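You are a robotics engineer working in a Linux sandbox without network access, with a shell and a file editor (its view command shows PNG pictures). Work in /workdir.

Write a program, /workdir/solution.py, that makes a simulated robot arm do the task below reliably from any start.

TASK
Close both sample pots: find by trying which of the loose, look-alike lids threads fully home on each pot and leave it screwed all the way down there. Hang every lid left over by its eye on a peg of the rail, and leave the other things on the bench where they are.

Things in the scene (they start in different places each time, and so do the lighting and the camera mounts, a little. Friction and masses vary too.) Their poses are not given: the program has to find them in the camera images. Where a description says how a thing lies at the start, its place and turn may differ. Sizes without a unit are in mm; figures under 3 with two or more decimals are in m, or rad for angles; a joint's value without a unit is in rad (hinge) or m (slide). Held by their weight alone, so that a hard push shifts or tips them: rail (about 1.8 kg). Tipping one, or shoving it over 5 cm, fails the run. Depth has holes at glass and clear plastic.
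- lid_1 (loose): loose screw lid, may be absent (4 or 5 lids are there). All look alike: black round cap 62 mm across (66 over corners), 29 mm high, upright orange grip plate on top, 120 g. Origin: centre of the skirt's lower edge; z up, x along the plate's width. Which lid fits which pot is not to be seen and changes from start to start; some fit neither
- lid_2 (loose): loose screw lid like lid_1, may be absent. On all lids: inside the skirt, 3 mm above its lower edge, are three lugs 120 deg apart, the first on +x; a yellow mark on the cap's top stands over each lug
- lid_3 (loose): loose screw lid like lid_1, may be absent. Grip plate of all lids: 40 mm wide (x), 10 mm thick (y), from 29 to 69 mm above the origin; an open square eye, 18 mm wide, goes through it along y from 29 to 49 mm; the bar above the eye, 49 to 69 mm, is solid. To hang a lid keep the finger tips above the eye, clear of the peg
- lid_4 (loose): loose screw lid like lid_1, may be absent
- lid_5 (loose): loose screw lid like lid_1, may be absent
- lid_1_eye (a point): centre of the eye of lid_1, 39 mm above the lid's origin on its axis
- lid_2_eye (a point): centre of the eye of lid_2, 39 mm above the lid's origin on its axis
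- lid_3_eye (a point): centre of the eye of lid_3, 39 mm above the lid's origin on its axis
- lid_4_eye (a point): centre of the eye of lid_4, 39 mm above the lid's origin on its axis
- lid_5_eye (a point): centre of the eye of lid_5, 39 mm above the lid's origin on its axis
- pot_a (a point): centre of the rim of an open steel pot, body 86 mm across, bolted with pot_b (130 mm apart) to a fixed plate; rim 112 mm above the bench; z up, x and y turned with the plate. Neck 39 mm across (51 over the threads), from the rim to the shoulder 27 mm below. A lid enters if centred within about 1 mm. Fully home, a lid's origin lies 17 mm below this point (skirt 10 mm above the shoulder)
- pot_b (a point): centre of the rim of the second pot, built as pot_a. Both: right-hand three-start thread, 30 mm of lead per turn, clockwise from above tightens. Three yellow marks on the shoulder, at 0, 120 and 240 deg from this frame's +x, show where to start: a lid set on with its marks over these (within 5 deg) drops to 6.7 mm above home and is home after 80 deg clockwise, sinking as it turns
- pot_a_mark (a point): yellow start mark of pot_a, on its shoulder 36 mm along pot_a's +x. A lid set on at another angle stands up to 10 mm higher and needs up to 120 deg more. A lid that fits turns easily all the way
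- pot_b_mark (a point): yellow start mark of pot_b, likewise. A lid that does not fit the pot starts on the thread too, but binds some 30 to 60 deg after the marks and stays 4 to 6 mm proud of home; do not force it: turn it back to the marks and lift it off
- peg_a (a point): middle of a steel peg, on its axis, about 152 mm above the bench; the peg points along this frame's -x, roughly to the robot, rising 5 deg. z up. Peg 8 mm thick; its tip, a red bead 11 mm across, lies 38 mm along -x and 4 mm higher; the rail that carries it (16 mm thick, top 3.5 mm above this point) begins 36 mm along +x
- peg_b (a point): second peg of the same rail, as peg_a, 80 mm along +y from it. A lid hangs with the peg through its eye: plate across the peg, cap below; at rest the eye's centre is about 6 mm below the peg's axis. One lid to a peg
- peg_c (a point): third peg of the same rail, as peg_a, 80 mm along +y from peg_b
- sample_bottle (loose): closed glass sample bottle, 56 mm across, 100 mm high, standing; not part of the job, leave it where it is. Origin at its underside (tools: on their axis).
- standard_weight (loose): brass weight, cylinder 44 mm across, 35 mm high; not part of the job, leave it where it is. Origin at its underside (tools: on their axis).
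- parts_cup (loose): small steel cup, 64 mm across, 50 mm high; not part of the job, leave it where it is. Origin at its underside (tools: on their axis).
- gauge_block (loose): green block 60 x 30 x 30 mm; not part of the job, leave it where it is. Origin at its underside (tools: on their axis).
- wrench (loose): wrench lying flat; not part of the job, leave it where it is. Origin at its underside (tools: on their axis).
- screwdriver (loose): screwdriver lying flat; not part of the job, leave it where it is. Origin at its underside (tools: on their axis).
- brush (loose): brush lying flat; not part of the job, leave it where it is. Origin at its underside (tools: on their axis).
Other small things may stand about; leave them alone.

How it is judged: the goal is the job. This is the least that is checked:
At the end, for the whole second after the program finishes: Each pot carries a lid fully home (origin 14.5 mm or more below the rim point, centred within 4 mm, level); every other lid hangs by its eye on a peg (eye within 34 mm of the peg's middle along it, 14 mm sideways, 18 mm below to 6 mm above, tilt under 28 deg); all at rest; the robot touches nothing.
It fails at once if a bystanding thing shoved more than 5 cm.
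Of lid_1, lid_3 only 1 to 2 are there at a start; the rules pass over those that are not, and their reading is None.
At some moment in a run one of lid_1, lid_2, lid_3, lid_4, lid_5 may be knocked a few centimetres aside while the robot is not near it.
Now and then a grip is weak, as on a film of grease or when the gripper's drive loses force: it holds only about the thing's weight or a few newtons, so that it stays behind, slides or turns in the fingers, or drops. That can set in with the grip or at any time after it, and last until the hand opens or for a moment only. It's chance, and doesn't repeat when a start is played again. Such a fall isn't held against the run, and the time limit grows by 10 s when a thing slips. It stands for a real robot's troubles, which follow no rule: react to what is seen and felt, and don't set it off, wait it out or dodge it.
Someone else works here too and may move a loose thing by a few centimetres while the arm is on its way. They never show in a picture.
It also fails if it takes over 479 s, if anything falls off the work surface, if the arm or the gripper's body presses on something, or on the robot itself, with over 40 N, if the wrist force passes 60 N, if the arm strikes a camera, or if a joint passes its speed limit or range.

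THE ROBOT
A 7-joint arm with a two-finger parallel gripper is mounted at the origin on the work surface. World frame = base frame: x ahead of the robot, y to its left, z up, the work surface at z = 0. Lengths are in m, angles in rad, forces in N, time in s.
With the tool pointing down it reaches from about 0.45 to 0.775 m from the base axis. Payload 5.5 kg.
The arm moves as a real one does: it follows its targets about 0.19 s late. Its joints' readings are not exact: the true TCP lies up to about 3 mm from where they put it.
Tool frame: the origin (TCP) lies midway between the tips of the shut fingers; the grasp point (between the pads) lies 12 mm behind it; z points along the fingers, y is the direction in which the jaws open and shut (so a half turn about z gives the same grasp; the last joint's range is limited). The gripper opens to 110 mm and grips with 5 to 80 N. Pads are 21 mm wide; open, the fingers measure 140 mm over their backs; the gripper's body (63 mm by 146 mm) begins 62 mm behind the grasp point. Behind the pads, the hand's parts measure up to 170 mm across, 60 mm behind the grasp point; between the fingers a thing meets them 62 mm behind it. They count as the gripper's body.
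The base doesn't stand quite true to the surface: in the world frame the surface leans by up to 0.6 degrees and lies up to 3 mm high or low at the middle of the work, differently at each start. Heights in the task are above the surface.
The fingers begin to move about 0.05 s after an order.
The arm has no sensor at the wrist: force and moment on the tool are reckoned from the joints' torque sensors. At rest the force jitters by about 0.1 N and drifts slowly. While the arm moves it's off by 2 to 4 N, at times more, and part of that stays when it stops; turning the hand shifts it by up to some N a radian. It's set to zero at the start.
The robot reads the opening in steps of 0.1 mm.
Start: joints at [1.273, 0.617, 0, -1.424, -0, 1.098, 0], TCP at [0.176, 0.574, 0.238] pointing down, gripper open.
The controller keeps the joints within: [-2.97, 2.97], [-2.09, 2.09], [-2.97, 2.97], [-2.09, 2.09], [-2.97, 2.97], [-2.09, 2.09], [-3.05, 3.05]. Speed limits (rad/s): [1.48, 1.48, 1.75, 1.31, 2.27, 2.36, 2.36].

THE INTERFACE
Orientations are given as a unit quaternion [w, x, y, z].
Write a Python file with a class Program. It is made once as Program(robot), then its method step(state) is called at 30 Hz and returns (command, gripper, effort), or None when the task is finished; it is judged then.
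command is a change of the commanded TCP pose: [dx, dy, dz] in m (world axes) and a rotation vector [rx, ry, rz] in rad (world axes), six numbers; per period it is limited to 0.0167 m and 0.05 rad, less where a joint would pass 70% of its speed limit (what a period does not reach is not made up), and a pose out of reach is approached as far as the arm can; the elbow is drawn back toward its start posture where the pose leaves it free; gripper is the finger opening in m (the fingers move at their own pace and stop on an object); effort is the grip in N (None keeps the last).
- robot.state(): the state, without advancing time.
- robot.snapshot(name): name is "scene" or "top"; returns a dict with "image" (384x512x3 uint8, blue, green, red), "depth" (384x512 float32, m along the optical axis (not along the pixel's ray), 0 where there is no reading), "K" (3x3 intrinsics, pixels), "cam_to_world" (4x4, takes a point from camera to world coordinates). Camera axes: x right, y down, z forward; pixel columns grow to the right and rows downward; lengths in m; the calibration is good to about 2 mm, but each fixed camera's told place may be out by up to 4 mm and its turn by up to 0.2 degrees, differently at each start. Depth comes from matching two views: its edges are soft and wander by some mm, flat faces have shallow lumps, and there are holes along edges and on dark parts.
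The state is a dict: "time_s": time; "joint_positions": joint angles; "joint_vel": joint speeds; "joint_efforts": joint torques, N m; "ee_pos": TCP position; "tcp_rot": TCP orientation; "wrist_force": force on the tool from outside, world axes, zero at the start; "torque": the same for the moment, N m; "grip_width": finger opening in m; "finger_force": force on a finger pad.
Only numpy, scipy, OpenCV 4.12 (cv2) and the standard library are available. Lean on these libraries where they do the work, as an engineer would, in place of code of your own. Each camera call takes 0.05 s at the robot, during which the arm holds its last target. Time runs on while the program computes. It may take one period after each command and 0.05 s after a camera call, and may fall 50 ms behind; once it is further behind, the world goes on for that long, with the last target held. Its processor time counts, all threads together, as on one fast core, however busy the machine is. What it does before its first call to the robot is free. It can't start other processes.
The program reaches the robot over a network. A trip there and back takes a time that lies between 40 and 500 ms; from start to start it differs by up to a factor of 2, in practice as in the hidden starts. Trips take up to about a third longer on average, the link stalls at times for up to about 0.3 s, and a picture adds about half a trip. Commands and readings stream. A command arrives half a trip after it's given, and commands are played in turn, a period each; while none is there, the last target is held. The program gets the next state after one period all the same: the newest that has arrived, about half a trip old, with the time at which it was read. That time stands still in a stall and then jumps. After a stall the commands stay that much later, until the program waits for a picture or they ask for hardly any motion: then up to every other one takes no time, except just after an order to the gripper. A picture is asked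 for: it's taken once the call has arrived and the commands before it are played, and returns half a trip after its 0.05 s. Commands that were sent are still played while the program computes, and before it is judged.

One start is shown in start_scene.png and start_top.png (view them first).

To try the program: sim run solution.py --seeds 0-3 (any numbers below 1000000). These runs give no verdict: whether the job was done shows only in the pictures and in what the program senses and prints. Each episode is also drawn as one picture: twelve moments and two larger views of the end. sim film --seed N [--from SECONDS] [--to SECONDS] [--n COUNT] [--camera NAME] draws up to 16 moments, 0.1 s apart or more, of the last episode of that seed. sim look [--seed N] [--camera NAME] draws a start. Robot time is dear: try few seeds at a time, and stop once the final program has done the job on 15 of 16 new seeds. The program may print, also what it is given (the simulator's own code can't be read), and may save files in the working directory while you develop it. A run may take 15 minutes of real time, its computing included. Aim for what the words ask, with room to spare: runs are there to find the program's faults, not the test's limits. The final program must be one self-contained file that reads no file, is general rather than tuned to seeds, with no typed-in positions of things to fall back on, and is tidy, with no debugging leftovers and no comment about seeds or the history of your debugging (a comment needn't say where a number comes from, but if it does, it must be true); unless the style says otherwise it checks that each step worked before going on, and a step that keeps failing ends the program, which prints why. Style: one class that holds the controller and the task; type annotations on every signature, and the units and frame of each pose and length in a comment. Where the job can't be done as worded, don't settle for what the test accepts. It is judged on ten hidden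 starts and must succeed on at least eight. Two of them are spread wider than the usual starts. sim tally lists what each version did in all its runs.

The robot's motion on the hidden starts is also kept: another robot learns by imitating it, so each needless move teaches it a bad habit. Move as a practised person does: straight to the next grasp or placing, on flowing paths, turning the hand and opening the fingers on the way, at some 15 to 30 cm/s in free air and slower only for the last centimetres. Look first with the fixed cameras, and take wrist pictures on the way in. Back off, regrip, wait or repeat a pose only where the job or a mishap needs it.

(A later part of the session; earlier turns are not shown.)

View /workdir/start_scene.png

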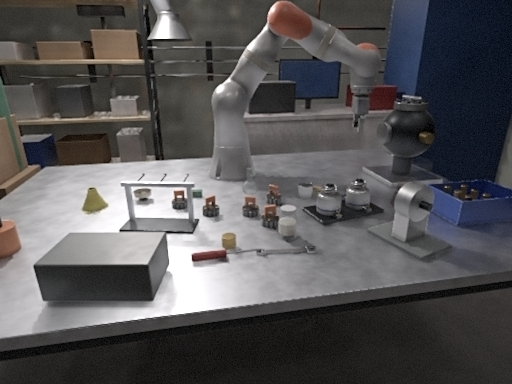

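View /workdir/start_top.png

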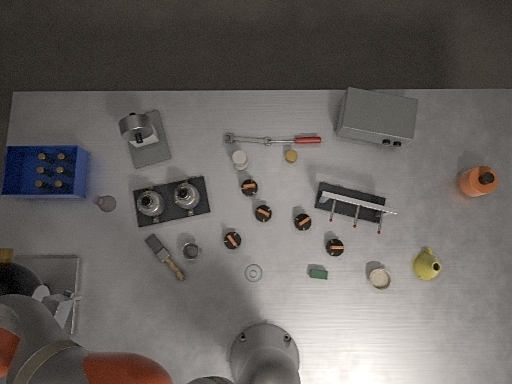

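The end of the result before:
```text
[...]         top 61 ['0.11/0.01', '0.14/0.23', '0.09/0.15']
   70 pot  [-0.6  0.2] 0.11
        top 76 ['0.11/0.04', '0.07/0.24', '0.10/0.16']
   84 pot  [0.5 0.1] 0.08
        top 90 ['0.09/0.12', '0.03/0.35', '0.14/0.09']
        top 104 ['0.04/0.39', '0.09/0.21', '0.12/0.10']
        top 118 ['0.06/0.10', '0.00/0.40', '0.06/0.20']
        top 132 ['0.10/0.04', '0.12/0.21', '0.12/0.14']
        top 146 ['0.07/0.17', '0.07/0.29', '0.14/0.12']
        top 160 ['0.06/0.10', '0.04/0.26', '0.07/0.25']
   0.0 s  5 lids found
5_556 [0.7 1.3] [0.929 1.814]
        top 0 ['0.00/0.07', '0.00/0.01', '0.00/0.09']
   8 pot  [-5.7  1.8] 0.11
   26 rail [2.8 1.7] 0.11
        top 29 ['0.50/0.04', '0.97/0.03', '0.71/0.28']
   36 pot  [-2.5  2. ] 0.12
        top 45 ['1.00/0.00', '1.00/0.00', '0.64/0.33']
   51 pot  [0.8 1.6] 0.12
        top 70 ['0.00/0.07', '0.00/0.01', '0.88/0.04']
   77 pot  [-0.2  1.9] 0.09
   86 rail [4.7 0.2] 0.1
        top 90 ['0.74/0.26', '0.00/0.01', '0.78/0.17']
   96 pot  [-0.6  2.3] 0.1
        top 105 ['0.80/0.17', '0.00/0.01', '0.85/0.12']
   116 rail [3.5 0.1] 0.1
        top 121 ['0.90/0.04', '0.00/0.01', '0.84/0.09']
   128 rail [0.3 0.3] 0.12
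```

```bash
cd /workdir && cat solution.py | sed -n 1,480p
```

```bash
cd /workdir && cat solution.py | sed -n 481,900p
```

```bash
cd /workdir && cat solution.py | sed -n 901,1400p; cat dev.py
```

```text
"""Screw the fitting lids onto the two sample pots and hang the other lids on the rail.

The top camera maps the bench. Each lid is taken by its grip plate, felt onto a pot and
turned; it fits if it keeps sinking along the thread until it is home. The scene camera
checks each lid before it is grasped and, in the hand, before it meets a pot or a peg.

Units are m, rad, N and s throughout. Frames and poses:
  world      the robot's base frame, in which the hand is commanded.
  map        the world frame as the top camera sees it, some mm off; the offset is learnt.
  bench      (slope x, slope y, height at MIDDLE) of the work surface.
  flat pose  (x, y, yaw) of a thing on the bench, map frame. Points in a thing's own frame
             have z as the height above the bench.
  hand pose  (x, y, z, yaw, tilt) of the TCP, world frame. The jaws shut across the yaw
             direction; a positive tilt leans the wrist toward it; 0 points straight down.
"""
from collections.abc import Callable, Generator, Sequence
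from itertools import permutations, product
from types import SimpleNamespace
from typing import Any

import cv2
import numpy as np
from scipy import ndimage
from scipy.optimize import least_squares
from scipy.spatial.transform import Rotation

Array = np.ndarray
Picture = dict[str, Array]
Lid = SimpleNamespace
Steps = Generator[Array, None, Any]  # yields one hand pose per control period

DT = 1 / 30                          # s, control period
MIDDLE = np.array([0.55, 0.0])       # m, world: middle of the arm's work area
UP = np.array([0.0, 0.0, 1.0, 0.0, 0.0])  # unit step upward of a hand pose

# Lid, m above its origin.
CAP_TOP, EYE, PLATE_TOP = 0.029, 0.039, 0.069
GRIP_HEIGHT = 0.053                  # finger tips on the bar, clear of the eye
CAP_OPENING = 0.084                  # finger opening to go round the cap
LEAN = np.radians(123)               # a tipped lid's axis from the vertical, resting on its plate
TIPPED_CENTRE = 0.034                # height of a tipped lid's cap centre, its flat pose's origin

# Pots and rail, m in their own frames.
POTS = np.array([[0.0, -0.065, 0.112], [0.0, 0.065, 0.112]])  # rim centres
POT_PLATE = np.array([0.070, 0.135, 0.010])                   # half width, half length, height
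BEADS = np.array([[0.0, y, 0.156] for y in (-0.08, 0.0, 0.08)])  # peg tips; pegs run along +x
RAIL_FOOT = np.array([[0.098, 0.0], [0.05, 0.124]])           # centre and half sizes of its foot
PEG_AXIS = np.array([1.0, 0.0, -0.1])                         # from a bead toward the rail
STAND_OFF, HUNG = -0.052, 0.032      # m past the bead at which a lid is sighted, and left
HUNG_LEVEL = BEADS[0, 2] - 0.009 - EYE  # m, a hanging lid's origin above the bench
PITCH = 0.030 / (2 * np.pi)          # m of sinking per rad of turn
RUN_UP = np.radians(5)               # a lid is set on this far before the marks
SEAT_DEPTH = 0.0103 - PITCH * RUN_UP  # m, lid origin below the rim when set on
HOME_DEPTH = 0.017                   # m, the same when fully home
FULL_TURN = RUN_UP + np.radians(120)  # home, plus the thread's slack

# Arm.
SHOULDER, UPPER_ARM, FOREARM, HAND = 0.36, 0.42, 0.40, 0.284  # m, link lengths
JOINT_RANGE = np.array([2.9, 2.0, 2.9, 2.07, 2.9, 2.0, 2.75])  # rad, kept inside the limits
JOINT_SPEED = 0.55 * np.array([1.48, 1.48, 1.75, 1.31, 2.27, 2.36, 2.36])  # rad/s
SPEED, ACCELERATION = 0.28, 0.7      # m/s and m/s^2 in free air
METRIC = np.array([1.0, 1.0, 1.0, 0.2, 0.3])  # m of path per unit of each pose element
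SENSOR_LEVER = np.array([0.0, 0.0, -0.168])   # m, world: from where moments are told to the TCP
CARRY_GRIP, FIRM_GRIP = 20.0, 40.0   # N; the lighter grip lets a lid slide before harm is done
PRESS_STIFFNESS = 16e3               # N per m of commanded travel into a contact
LID_STIFFNESS = 37e3                 # N per m of measured travel into a contact
MAX_MISHAPS = 8


# ---------------------------------------------------------------- geometry

def wrap(angle: float, period: float = 2 * np.pi) -> float:
    """The angle nearest to zero that equals this one modulo the period."""
    return (angle + period / 2) % period - period / 2


def heading(yaw: float) -> Array:
    """Unit vector (x, y) at this yaw."""
    return np.array([np.cos(yaw), np.sin(yaw)])


def azimuth(point: Array) -> float:
    """Direction of a point as seen from the robot's base."""
    return float(np.arctan2(point[1], point[0]))


def box(x: Sequence[float], y: Sequence[float], z: Sequence[float], step: float = 1.0) -> Array:
    """Points (m) of a box with these ranges: its corners, or a lattice at most `step` apart."""
    axes = [np.linspace(a, b, int(np.ceil((b - a) / step)) + 1) for a, b in (x, y, z)]
    return np.array(list(product(*axes)))


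def rings(radius: float, heights: Sequence[float], count: int = 20) -> Array:
    """Points (m) on level circles about the z axis."""
    angles = np.arange(count) * 2 * np.pi / count
    return np.array([[*(radius * heading(a)), z] for z in heights for a in angles])


def bench_height(bench: Array, points: Array) -> Array:
    """z (m) of the work surface under the points."""
    return (points[..., :2] - MIDDLE) @ bench[:2] + bench[2]


def place(bench: Array, pose: Array, points: Array) -> Array:
    """Points (m) from the own frame of a thing at this flat pose to the map frame."""
    points = np.asarray(points, float)
    xy = pose[:2] + points[..., :2] @ np.array([heading(pose[2]), heading(pose[2] + np.pi / 2)])
    height = points[..., 2:]
    return np.concatenate([xy - height * bench[:2], bench_height(bench, xy)[..., None] + height], -1)


def own_frame(pose: Array, points: Array) -> Array:
    """(x, y) in m of map points in the own frame of a thing at this flat pose."""
    return (points[..., :2] - pose[:2]) @ np.array([heading(pose[2]), heading(pose[2] + np.pi / 2)]).T


def orientation(poses: Array) -> Rotation:
    """Tool frame to world frame for one or several hand poses."""
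    return Rotation.from_euler("ZY", poses[..., 3:] + [0.0, np.pi])


def backed(pose: Array, distance: float) -> Array:
    """The hand pose drawn back along the fingers by a distance (m)."""
    return pose + distance * np.r_[np.sin(pose[4]) * heading(pose[3]), np.cos(pose[4]), 0, 0]


def joint_angles(poses: Array) -> Array:
    """Joint angles (n x 7) for hand poses with the elbow upright; the elbow is 0 out of reach."""
    tool = orientation(poses)
    wrist = poses[:, :3] - HAND * tool.apply([0, 0, 1]) - [0, 0, SHOULDER]
    out, span = np.hypot(wrist[:, 0], wrist[:, 1]), np.linalg.norm(wrist, axis=1)
    bend = np.arccos(np.clip((span**2 - UPPER_ARM**2 - FOREARM**2) / (2 * UPPER_ARM * FOREARM), -1, 1))
    base = np.arctan2(wrist[:, 1], wrist[:, 0])
    lift = np.arctan2(out, wrist[:, 2]) - np.arctan2(FOREARM * np.sin(bend), UPPER_ARM + FOREARM * np.cos(bend))
    last = (Rotation.from_euler("ZY", np.c_[base, lift + bend]).inv() * tool).as_euler("ZYZ")
    unturned = base - poses[:, 3]
    last[:, 2] = unturned + wrap(last[:, 2] - unturned)
    return np.c_[base, lift, np.zeros(len(poses)), -bend, last]


def reachable(poses: Array) -> Array:
    """Which of the hand poses lie well inside the joints' ranges."""
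    joints = joint_angles(poses)
    return np.all(np.abs(joints) < JOINT_RANGE, axis=1) & (joints[:, 3] < -0.3)


def clearance(poses: Array, obstacles: Array, opening: float, load: float | None = None) -> Array:
    """Distance (m) from the hand at each pose to the nearest obstacle point (world frame).

    `load` is the height (m) of the TCP above the underside of a lid in the hand, if any.
    """
    near = np.all((obstacles[:, :2] > poses[:, :2].min(0) - 0.25) & (obstacles[:, :2] < poses[:, :2].max(0) + 0.25), 1)
    offset = (obstacles[near][None] - poses[:, None, :3]).astype(np.float32)
    local = offset @ orientation(poses).as_matrix().astype(np.float32)
    across, along, back = np.abs(local[..., 0]), np.abs(local[..., 1]), -local[..., 2]

    def gap(*excess: Array) -> Array:
        return np.sqrt(sum(np.maximum(e, 0) ** 2 for e in excess))

    radial = np.hypot(across, along)
    gaps = [gap(across - 0.011, along - opening / 2 - 0.015, -back, back - 0.072),       # fingers
            gap(across - 0.032, along - max(0.073, opening / 2 + 0.03), 0.072 - back, back - 0.15),  # body
            gap(radial - 0.052, 0.15 - back), gap(radial - 0.08, 0.21 - back)]           # flange, wrist
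    if load is not None:
        height = offset[..., 2] + load
        gaps.append(gap(np.hypot(offset[..., 0], offset[..., 1]) - 0.033, -height, height - PLATE_TOP))
    return np.minimum.reduce(gaps).min(axis=1, initial=1.0)


def resample(path: Array, step: float) -> Array:
    """A path of hand poses at even steps (m of path)."""
    run = np.r_[0, np.cumsum(np.linalg.norm(np.diff(path, axis=0) * METRIC, axis=1))]
    even = np.linspace(0, run[-1], max(3, int(run[-1] / step) + 2))
    return np.column_stack([np.interp(even, run, column) for column in path.T])


def rounded(corners: Sequence[Array], radius: float) -> Array:
    """A path through hand poses whose corners are cut from up to `radius` (m) away."""
    t = np.linspace(0, 1, 40)[:, None]
    path = [corners[0][None]]
    for i in range(1, len(corners) - 1):
        ends = []
        for j in (i - 1, i + 1):
            leg = corners[j] - corners[i]
            most = 1.0 if j in (0, len(corners) - 1) else 0.5
            ends.append(corners[i] + leg * min(most, radius / (np.linalg.norm(leg * METRIC) + 1e-9)))
        path.append((1 - t) ** 2 * ends[0] + 2 * t * (1 - t) * corners[i] + t**2 * ends[1])
    return np.vstack(path + [corners[-1]])


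def timed(path: Array, speed: float, start_zone: float, end_zone: float) -> Array:
    """One hand pose per period along a path, slow within the zones (m of path) at its ends."""
    path = resample(path, 0.001)
    steps = np.diff(path, axis=0) * METRIC
    step = np.linalg.norm(steps, axis=1).mean() + 1e-9
    run = np.arange(len(path)) * step
    bend = np.linalg.norm(ndimage.gaussian_filter1d(steps, 3, axis=0, order=1, mode="nearest"), axis=1) / step**2
    joint_time = np.abs(np.diff(joint_angles(path), axis=0) / JOINT_SPEED).max(axis=1)
    limit = np.minimum(np.sqrt(1.5 * ACCELERATION / (bend + 1e-9)), step / (joint_time + 1e-9))
    limit = np.minimum(np.r_[0, limit[:-1], 0], speed)
    slow = (run < start_zone) | (run > run[-1] - end_zone)
    square = np.where(slow, np.minimum(limit, 0.05), limit) ** 2
    gain = 2 * ACCELERATION * run
    square = np.minimum.accumulate(square - gain) + gain
    square = np.minimum.accumulate((square + gain)[::-1])[::-1] - gain
    velocity = np.sqrt(np.maximum(square, 0))
    times = np.r_[0, np.cumsum(2 * step / (velocity[1:] + velocity[:-1] + 1e-9))]
    ticks = np.arange(1, int(times[-1] / DT) + 2) * DT
    return np.column_stack([np.interp(ticks, times, column) for column in path.T])


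# Shapes, m in the things' own frames: convex parts for drawing, lattices for keeping clear.
CAP = rings(0.0315, (0, CAP_TOP))
PLATE = box((-0.02, 0.02), (-0.005, 0.005), (CAP_TOP, PLATE_TOP))
PLATE_PARTS = [box((-0.02, 0.02), (-0.005, 0.005), (0.049, PLATE_TOP)),
               box((-0.02, -0.009), (-0.005, 0.005), (CAP_TOP, 0.049)),
               box((0.009, 0.02), (-0.005, 0.005), (CAP_TOP, 0.049))]
MARKS = [Rotation.from_euler("z", a, degrees=True).apply(box((0.021, 0.031), (-0.002, 0.002), (CAP_TOP, 0.0295)))
         for a in (0, 120, 240)]
UPRIGHT_LAYERS = [[CAP], MARKS, [PLATE], [box((-0.02, 0.02), (-0.005, 0.005), (0.068, PLATE_TOP))]]
TIPPING = Rotation.from_euler("zy", [np.pi / 2, LEAN])  # plate toward +x, flat side down
TIPPED_LAYERS = [[TIPPING.apply(part - [0, 0, CAP_TOP / 2]) + [0, 0, TIPPED_CENTRE] for part in parts]
                 for parts in (PLATE_PARTS, [CAP], [CAP[CAP[:, 2] == 0]])]  # the last is the dark mouth
LID_POINTS = np.vstack([rings(0.033, (0.01, CAP_TOP)), box((-0.02, 0.02), (-0.005, 0.005), (0.04, PLATE_TOP), 0.015)])
TIPPED_POINTS = TIPPING.apply(LID_POINTS - [0, 0, CAP_TOP / 2]) + [0, 0, TIPPED_CENTRE]
POT_POINTS = np.vstack([rings(r, heights) + [x, y, 0] for x, y, _ in POTS
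                        for r, heights in ((0.043, (0.025, 0.045, 0.065, 0.083)), (0.025, (0.1, 0.112)))]
                       + [box((-0.07, 0.07), (-0.135, 0.135), (0.01, 0.01), 0.015)])
BEAD_PARTS = [bead + np.vstack([rings(np.sqrt(0.0055**2 - z**2), [z], 8) for z in (-0.005, -0.002, 0.002, 0.005)])
              for bead in BEADS]
PEG_PARTS = [bead + np.vstack([rings(0.004, [0], 8)[:, ::-1] + along * PEG_AXIS for along in (0.004, 0.074)])
             for bead in BEADS]
BAR = box((0.074, 0.09), (-0.124, 0.124), (0.14, 0.156), 0.016)
RAIL_POINTS = np.vstack([box((-0.005, 0.075), (y - 0.005, y + 0.005), (0.149, 0.161), 0.014) for y in BEADS[:, 1]]
                        + [BAR, box((0.048, 0.148), (-0.124, 0.124), (0.012, 0.012), 0.02)]
                        + [box((0.072, 0.092), (y - 0.01, y + 0.01), (0.02, 0.14), 0.021) for y in (-0.103, 0.103)])


# ---------------------------------------------------------------- vision

def project(picture: Picture, points: Array) -> Array:
    """Pixels (column, row) of world points (m)."""
    camera = picture["cam_to_world"]
    rays = (points - camera[:3, 3]) @ camera[:3, :3] @ picture["K"].T
    return rays[..., :2] / rays[..., 2:]


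def sight_lines(picture: Picture, pixels: Array) -> Array:
    """World directions through the pixels, one unit long along the optical axis."""
    pixels = np.asarray(pixels, float)
    homogeneous = np.concatenate([pixels, np.ones(pixels.shape[:-1] + (1,))], -1)
    return homogeneous @ np.linalg.inv(picture["K"]).T @ picture["cam_to_world"][:3, :3].T


def locate(picture: Picture, bench: Array, pixels: Array, height: float) -> Array:
    """Map (x, y) in m of the foot of what the pixels show at this height above the bench."""
    rays, origin = sight_lines(picture, pixels), picture["cam_to_world"][:3, 3]
    reach = (bench_height(bench, origin) + height - origin[2]) / (rays[..., 2] - rays[..., :2] @ bench[:2])
    return origin[:2] + reach[..., None] * rays[..., :2] + height * bench[:2]


def sample(image: Array, pixels: Array, order: int = 1) -> Array:
    """Values of a one-channel image between its pixels."""
    return ndimage.map_coordinates(image, [pixels[..., 1], pixels[..., 0]], order=order, mode="nearest")


def relief(picture: Picture) -> tuple[Array, Array, Array]:
    """From depth: each pixel's world point (m), its height over the bench (0 in holes), the bench."""
    depth = picture["depth"]
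    pixels = np.indices(depth.shape)[::-1].transpose(1, 2, 0)
    points = picture["cam_to_world"][:3, 3] + sight_lines(picture, pixels) * depth[..., None]
    flat = points[::3, ::3].reshape(-1, 3)
    flat = flat[np.all(np.abs(flat - [*MIDDLE, 0]) < [0.33, 0.55, 0.03], axis=1)]
    terms = np.c_[flat[:, :2] - MIDDLE, np.ones(len(flat))]
    bench = np.array([0, 0, np.median(flat[:, 2])])
    for tolerance in (0.01, 0.006, 0.004, 0.004, 0.004):
        inside = np.abs(terms @ bench - flat[:, 2]) < tolerance
        bench = np.linalg.lstsq(terms[inside], flat[inside, 2], rcond=None)[0]
    return points, np.where(depth > 0, points[..., 2] - bench_height(bench, points), 0), bench


def tint(picture: Picture) -> Array:
    """How red or orange each pixel is, whatever the light."""
    image = picture["image"].astype(np.float32)
    return np.maximum(image[..., 2] - image[..., 1], 0) / (image.mean(axis=2) + 40)


def orange(picture: Picture) -> Array:
    """Mask of the pixels with the colour of a grip plate."""
    blue, green, red = picture["image"].astype(np.float32).transpose(2, 0, 1)
    return (red - green > 0.16 * red) & (red - blue > 0.26 * red) & (green - blue > 0.03 * red) & (red > 40)


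def red_spots(picture: Picture) -> Array:
    """Response to small red things such as the beads."""
    red = cv2.GaussianBlur(tint(picture), (0, 0), 0.8)
    return cv2.morphologyEx(red, cv2.MORPH_TOPHAT, np.ones((7, 7)))


def coverage(picture: Picture, parts: Sequence[Array], corner: Array, size: Array) -> Array:
    """Which half-pixels of a window (pixels) are covered by convex parts (world points, m)."""
    grid = np.stack(np.meshgrid(*[(np.arange(2 * n) - 0.5) / 2 + c for c, n in zip(corner, size)]), -1)
    covered = np.zeros(grid.shape[:2], np.float32)
    for part in parts:
        outline = project(picture, part)
        outline = outline[cv2.convexHull(outline.astype(np.float32), returnPoints=False)[:, 0]]
        normals = (np.roll(outline, -1, 0) - outline)[:, ::-1] * [1, -1]
        normals /= np.linalg.norm(normals, axis=1, keepdims=True) + 1e-9
        outside = (grid @ normals.T - (outline * normals).sum(1)).max(-1)
        covered = np.maximum(covered, np.clip(0.5 - 2 * outside, 0, 1), dtype=np.float32)
    return covered


def overlay(coverages: Sequence[Array], blur: float) -> Array:
    """Share of each pixel taken by the background and by each coverage, laid on back to front."""
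    shares = [np.ones_like(coverages[0])]
    for covered in coverages:
        shares = [share * (1 - covered) for share in shares] + [covered]
    return np.stack([cv2.resize(cv2.GaussianBlur(share, (0, 0), 2 * blur), None, fx=0.5, fy=0.5,
                                interpolation=cv2.INTER_AREA) for share in shares], -1)


def draw(picture: Picture, layers: Sequence[Sequence[Array]], corner: Array, size: Array, blur: float) -> Array:
    """The overlay of layers of convex parts (world points, m) in a window; blur in pixels."""
    return overlay([coverage(picture, parts, corner, size) for parts in layers], blur)


def window(picture: Picture, points: Array, border: int) -> tuple[Array, Array]:
    """Corner and size (pixels) of the window round the image of world points (m)."""
    pixels = project(picture, points)
    corner = np.floor(pixels.min(0)).astype(int) - border
    return corner, np.ceil(pixels.max(0)).astype(int) + border + 1 - corner


def cut(image: Array, corner: Array, size: Array) -> Array:
    """A window of an image, with the edge repeated where it reaches outside."""
    return cv2.getRectSubPix(image, tuple(size), tuple(corner + (size - 1) / 2))


def refine(misfit: Callable[[Array], Array], guess: Array, scale: Array) -> tuple[Array, Array]:
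    """Least squares from a guess, probing a tenth of `scale` at a time: the best values, their misfit."""
    def slopes(values: Array) -> Array:
        here = misfit(values)
        return np.column_stack([(misfit(values + probe) - here) / probe.sum() for probe in np.diag(scale / 10)])

    fit = least_squares(misfit, guess, slopes, x_scale=scale, max_nfev=8, ftol=2e-3)
    return fit.x, fit.fun


def fit_lid(top: Picture, bench: Array, guess: Array, layers: Sequence[Sequence[Array]]) -> tuple[Array, float, Array]:
    """Fit a drawing of a lid to the picture: flat pose, share of contrast unexplained, layer colours."""
    points = np.vstack([part for parts in layers for part in parts])
    centre = place(bench, guess, [*(points.min(axis=0) + points.max(axis=0))[:2] / 2, points[:, 2].mean()])
    corner, size = window(top, centre[None], 15)
    column, row = (np.indices(size[::-1])[::-1] + (corner - project(top, centre))[:, None, None]) / 15
    disc = np.hypot(column, row) < 0.9
    seen = cut(top["image"], corner, size)[disc].astype(float)
    shading = np.stack([column, row, column * row, column**2 - row**2], -1)

    def explain(pose: Array) -> tuple[Array, Array]:
        shares = draw(top, [[place(bench, pose, part) for part in parts] for parts in layers], corner, size, 0.25)
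        terms = np.concatenate([shares, shares[..., :1] * shading], -1)[disc].astype(float)
        colours = np.linalg.lstsq(terms, seen, rcond=None)[0]
        return (terms @ colours - seen).ravel(), colours

    pose, errors = refine(lambda pose: explain(pose)[0], guess, np.array([0.001, 0.001, 0.05]))
    return pose, float(np.std(errors) / np.std(seen - seen.mean(axis=0))), explain(pose)[1][:len(layers) + 1]


def plate_blobs(top: Picture, hidden: Array) -> list[Array]:
    """The pixels of each orange patch of a grip plate's size that the arm leaves in view."""
    mask = orange(top)
    labels, _ = ndimage.label(ndimage.binary_dilation(mask, np.ones((3, 3))))
    blobs = [np.column_stack(pixels[::-1]) for pixels in ndimage.value_indices(labels * mask, ignore_value=0).values()]
    plates = []
    for blob in blobs:
        blue, green, red = top["image"][blob[:, 1], blob[:, 0]].mean(axis=0)
        if 12 < len(blob) < 200 and green - blue < red - green < 4 * (green - blue):  # neither brass nor red
            plates += [] if hidden[blob[:, 1], blob[:, 0]].any() else [blob]
    return plates


def upright_lid(top: Picture, bench: Array, blob: Array, level: float) -> tuple[Array, float, Array]:
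    """Best fit (see fit_lid) of a lid standing `level` (m) above the bench with this plate."""
    points = locate(top, bench, blob, level + 0.06)
    yaw = azimuth(np.linalg.eigh(np.cov(points.T))[1][:, 1])
    layers = [[part + [0, 0, level] for part in parts] for parts in UPRIGHT_LAYERS]
    first = fit_lid(top, bench, np.r_[points.mean(axis=0), yaw], layers)
    return min(first, fit_lid(top, bench, first[0] + [0, 0, np.pi], layers), key=lambda fit: fit[1])


def tipped_lid(top: Picture, bench: Array, blob: Array) -> tuple[Array, float, Array]:
    """Best fit (see fit_lid) of a lid lying on its side with this plate."""
    spot = locate(top, bench, blob.mean(axis=0), 0.012)
    guesses = [np.r_[spot - 0.038 * heading(yaw), yaw] for yaw in np.arange(8) * np.pi / 4]
    fits = [fit_lid(top, bench, guess, TIPPED_LAYERS) for guess in guesses]

    def doubt(fit: tuple[Array, float, Array]) -> float:
        _, unexplained, (_, plate, _, mouth) = fit
        return unexplained + (max(mouth[2], 0) + max(plate[0], 0)) / max(plate[2], 1)

    return min(fits, key=doubt)


def dark_cap(cap: Array, plate: Array) -> bool:
    """Whether these two colours (blue, green, red) are those of a lid's cap and plate."""
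    return bool(cap[2] < 0.7 * plate[2] and plate[2] > 1.25 * plate[0])


def find_pots(top: Picture, bench: Array, height: Array) -> Array:
    """Flat pose of the pots' plate: roughly from the two bodies in depth, then from its edges."""
    bodies = ndimage.binary_fill_holes(ndimage.binary_closing((height > 0.06) & (height < 0.13)))
    labels, _ = ndimage.label(ndimage.binary_opening(bodies, iterations=3))
    centres = [locate(top, bench, [columns.mean(), rows.mean()], 0.075)
               for rows, columns in ndimage.value_indices(labels, ignore_value=0).values() if 250 < len(rows) < 1000]
    pairs = [(a, b) for a, b in permutations(centres, 2) if a[1] < b[1] and 0.4 < np.linalg.norm(a + b) / 2 < 0.82
             and abs(np.linalg.norm(a - b) - 0.13) < 0.015]
    if not pairs:
        raise LookupError("the pots are not to be seen")
    a, b = min(pairs, key=lambda pair: abs(np.linalg.norm(pair[0] - pair[1]) - 0.13))
    pose = np.r_[(a + b) / 2, azimuth(b - a) - np.pi / 2]
    brightness = np.log(top["image"].mean(axis=2) + 20)
    for span in (0.012, 0.008, 0.006):
        offsets, terms, found = np.linspace(-span, span, 49), [], []
        for axis, side in product((0, 1), (-1, 1)):
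            normal, tangent = side * np.eye(3)[axis], np.eye(3)[1 - axis]
            stations = np.arange(0.008 - POT_PLATE[1 - axis], POT_PLATE[1 - axis] - 0.007, 0.004)
            faces_camera = own_frame(pose, top["cam_to_world"][:3, 3])[axis] * side > POT_PLATE[axis]
            points = (normal * (POT_PLATE[axis] + offsets[:, None]) + stations[:, None, None] * tangent
                      + [0, 0, 0 if faces_camera else POT_PLATE[2]])
            profiles = sample(brightness, project(top, place(bench, pose, points)))
            rise = ndimage.gaussian_filter1d(profiles, 0.0015 * 24 / span, axis=1, order=1, mode="nearest")
            rise = np.maximum(rise - 0.4 * rise.max(axis=1, keepdims=True), 0)
            found += list(rise @ offsets / (rise.sum(axis=1) + 1e-9))
            terms += [[*normal[:2], s * side * (2 * axis - 1), 1] for s in stations]
        terms, found = np.array(terms), np.array(found) * 1e3
        shift = least_squares(lambda x: terms @ x - found, np.zeros(4), loss="cauchy", f_scale=0.6).x / 1e3
        pose = np.r_[place(bench, pose, [*shift[:2], 0])[:2], pose[2] + shift[2]]
    return pose


def find_rail(top: Picture, bench: Array) -> Array | None:
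    """Flat pose of the rail (origin under the middle bead) from its three beads, if all show."""
    red = red_spots(top)
    rows, columns = np.nonzero((red == ndimage.maximum_filter(red, 5)) & (red > 0.035))
    spots, strengths = [], []
    for pixel in np.c_[columns, rows]:
        patch = cut(red, pixel - 2, np.array([5, 5]))
        centre = pixel - 2 + ndimage.center_of_mass(np.maximum(patch - 0.3 * patch[2, 2], 0))[::-1]
        spot = locate(top, bench, centre, BEADS[0, 2])
        if spot[0] > 0.2 and 0.35 < np.linalg.norm(spot) < 0.88:
            spots.append(spot)
            strengths.append(patch[2, 2])
    best, best_score = None, 0.0
    for i, k in permutations(range(len(spots)), 2):
        span = spots[k] - spots[i]
        if span[1] > 0 and abs(np.linalg.norm(span) - 0.16) < 0.004:
            misses = np.linalg.norm(np.array(spots) - spots[i] - span / 2, axis=1)
            j = misses.argmin()
            score = min(strengths[n] for n in (i, j, k))
            if misses[j] < 0.003 and score > best_score:
                best, best_score = np.r_[(spots[i] + spots[j] + spots[k]) / 3, azimuth(span) - np.pi / 2], score
    return best


def bead_shift(scene: Picture, bench: Array, rail: Array) -> Array:
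    """Pixels by which the beads show in the scene camera beside their places on the map."""
    centres = []
    for bead, peg in zip(BEAD_PARTS, PEG_PARTS):  # the peg hides part of its bead
        layers = [[place(bench, rail, bead)], [place(bench, rail, peg)]]
        corner, size = window(scene, layers[0][0], 2)
        centres.append(corner + ndimage.center_of_mass(draw(scene, layers, corner, size, 0.25)[..., 1])[::-1])
    shifts = box((-5, 5), (-5, 5), (0, 0), 0.1)[:, :2]
    redness = sample(red_spots(scene), np.array(centres)[:, None] + shifts, 3)
    return shifts[np.sqrt(np.maximum(redness, 0)).sum(axis=0).argmax()]


def plate_shift(scene: Picture, layers: Sequence[Sequence[Array]], near: Array, reach: int) -> tuple[Array, float]:
    """Pixels by which a grip plate shows beside its drawing, and how well it matches (up to 1).
```

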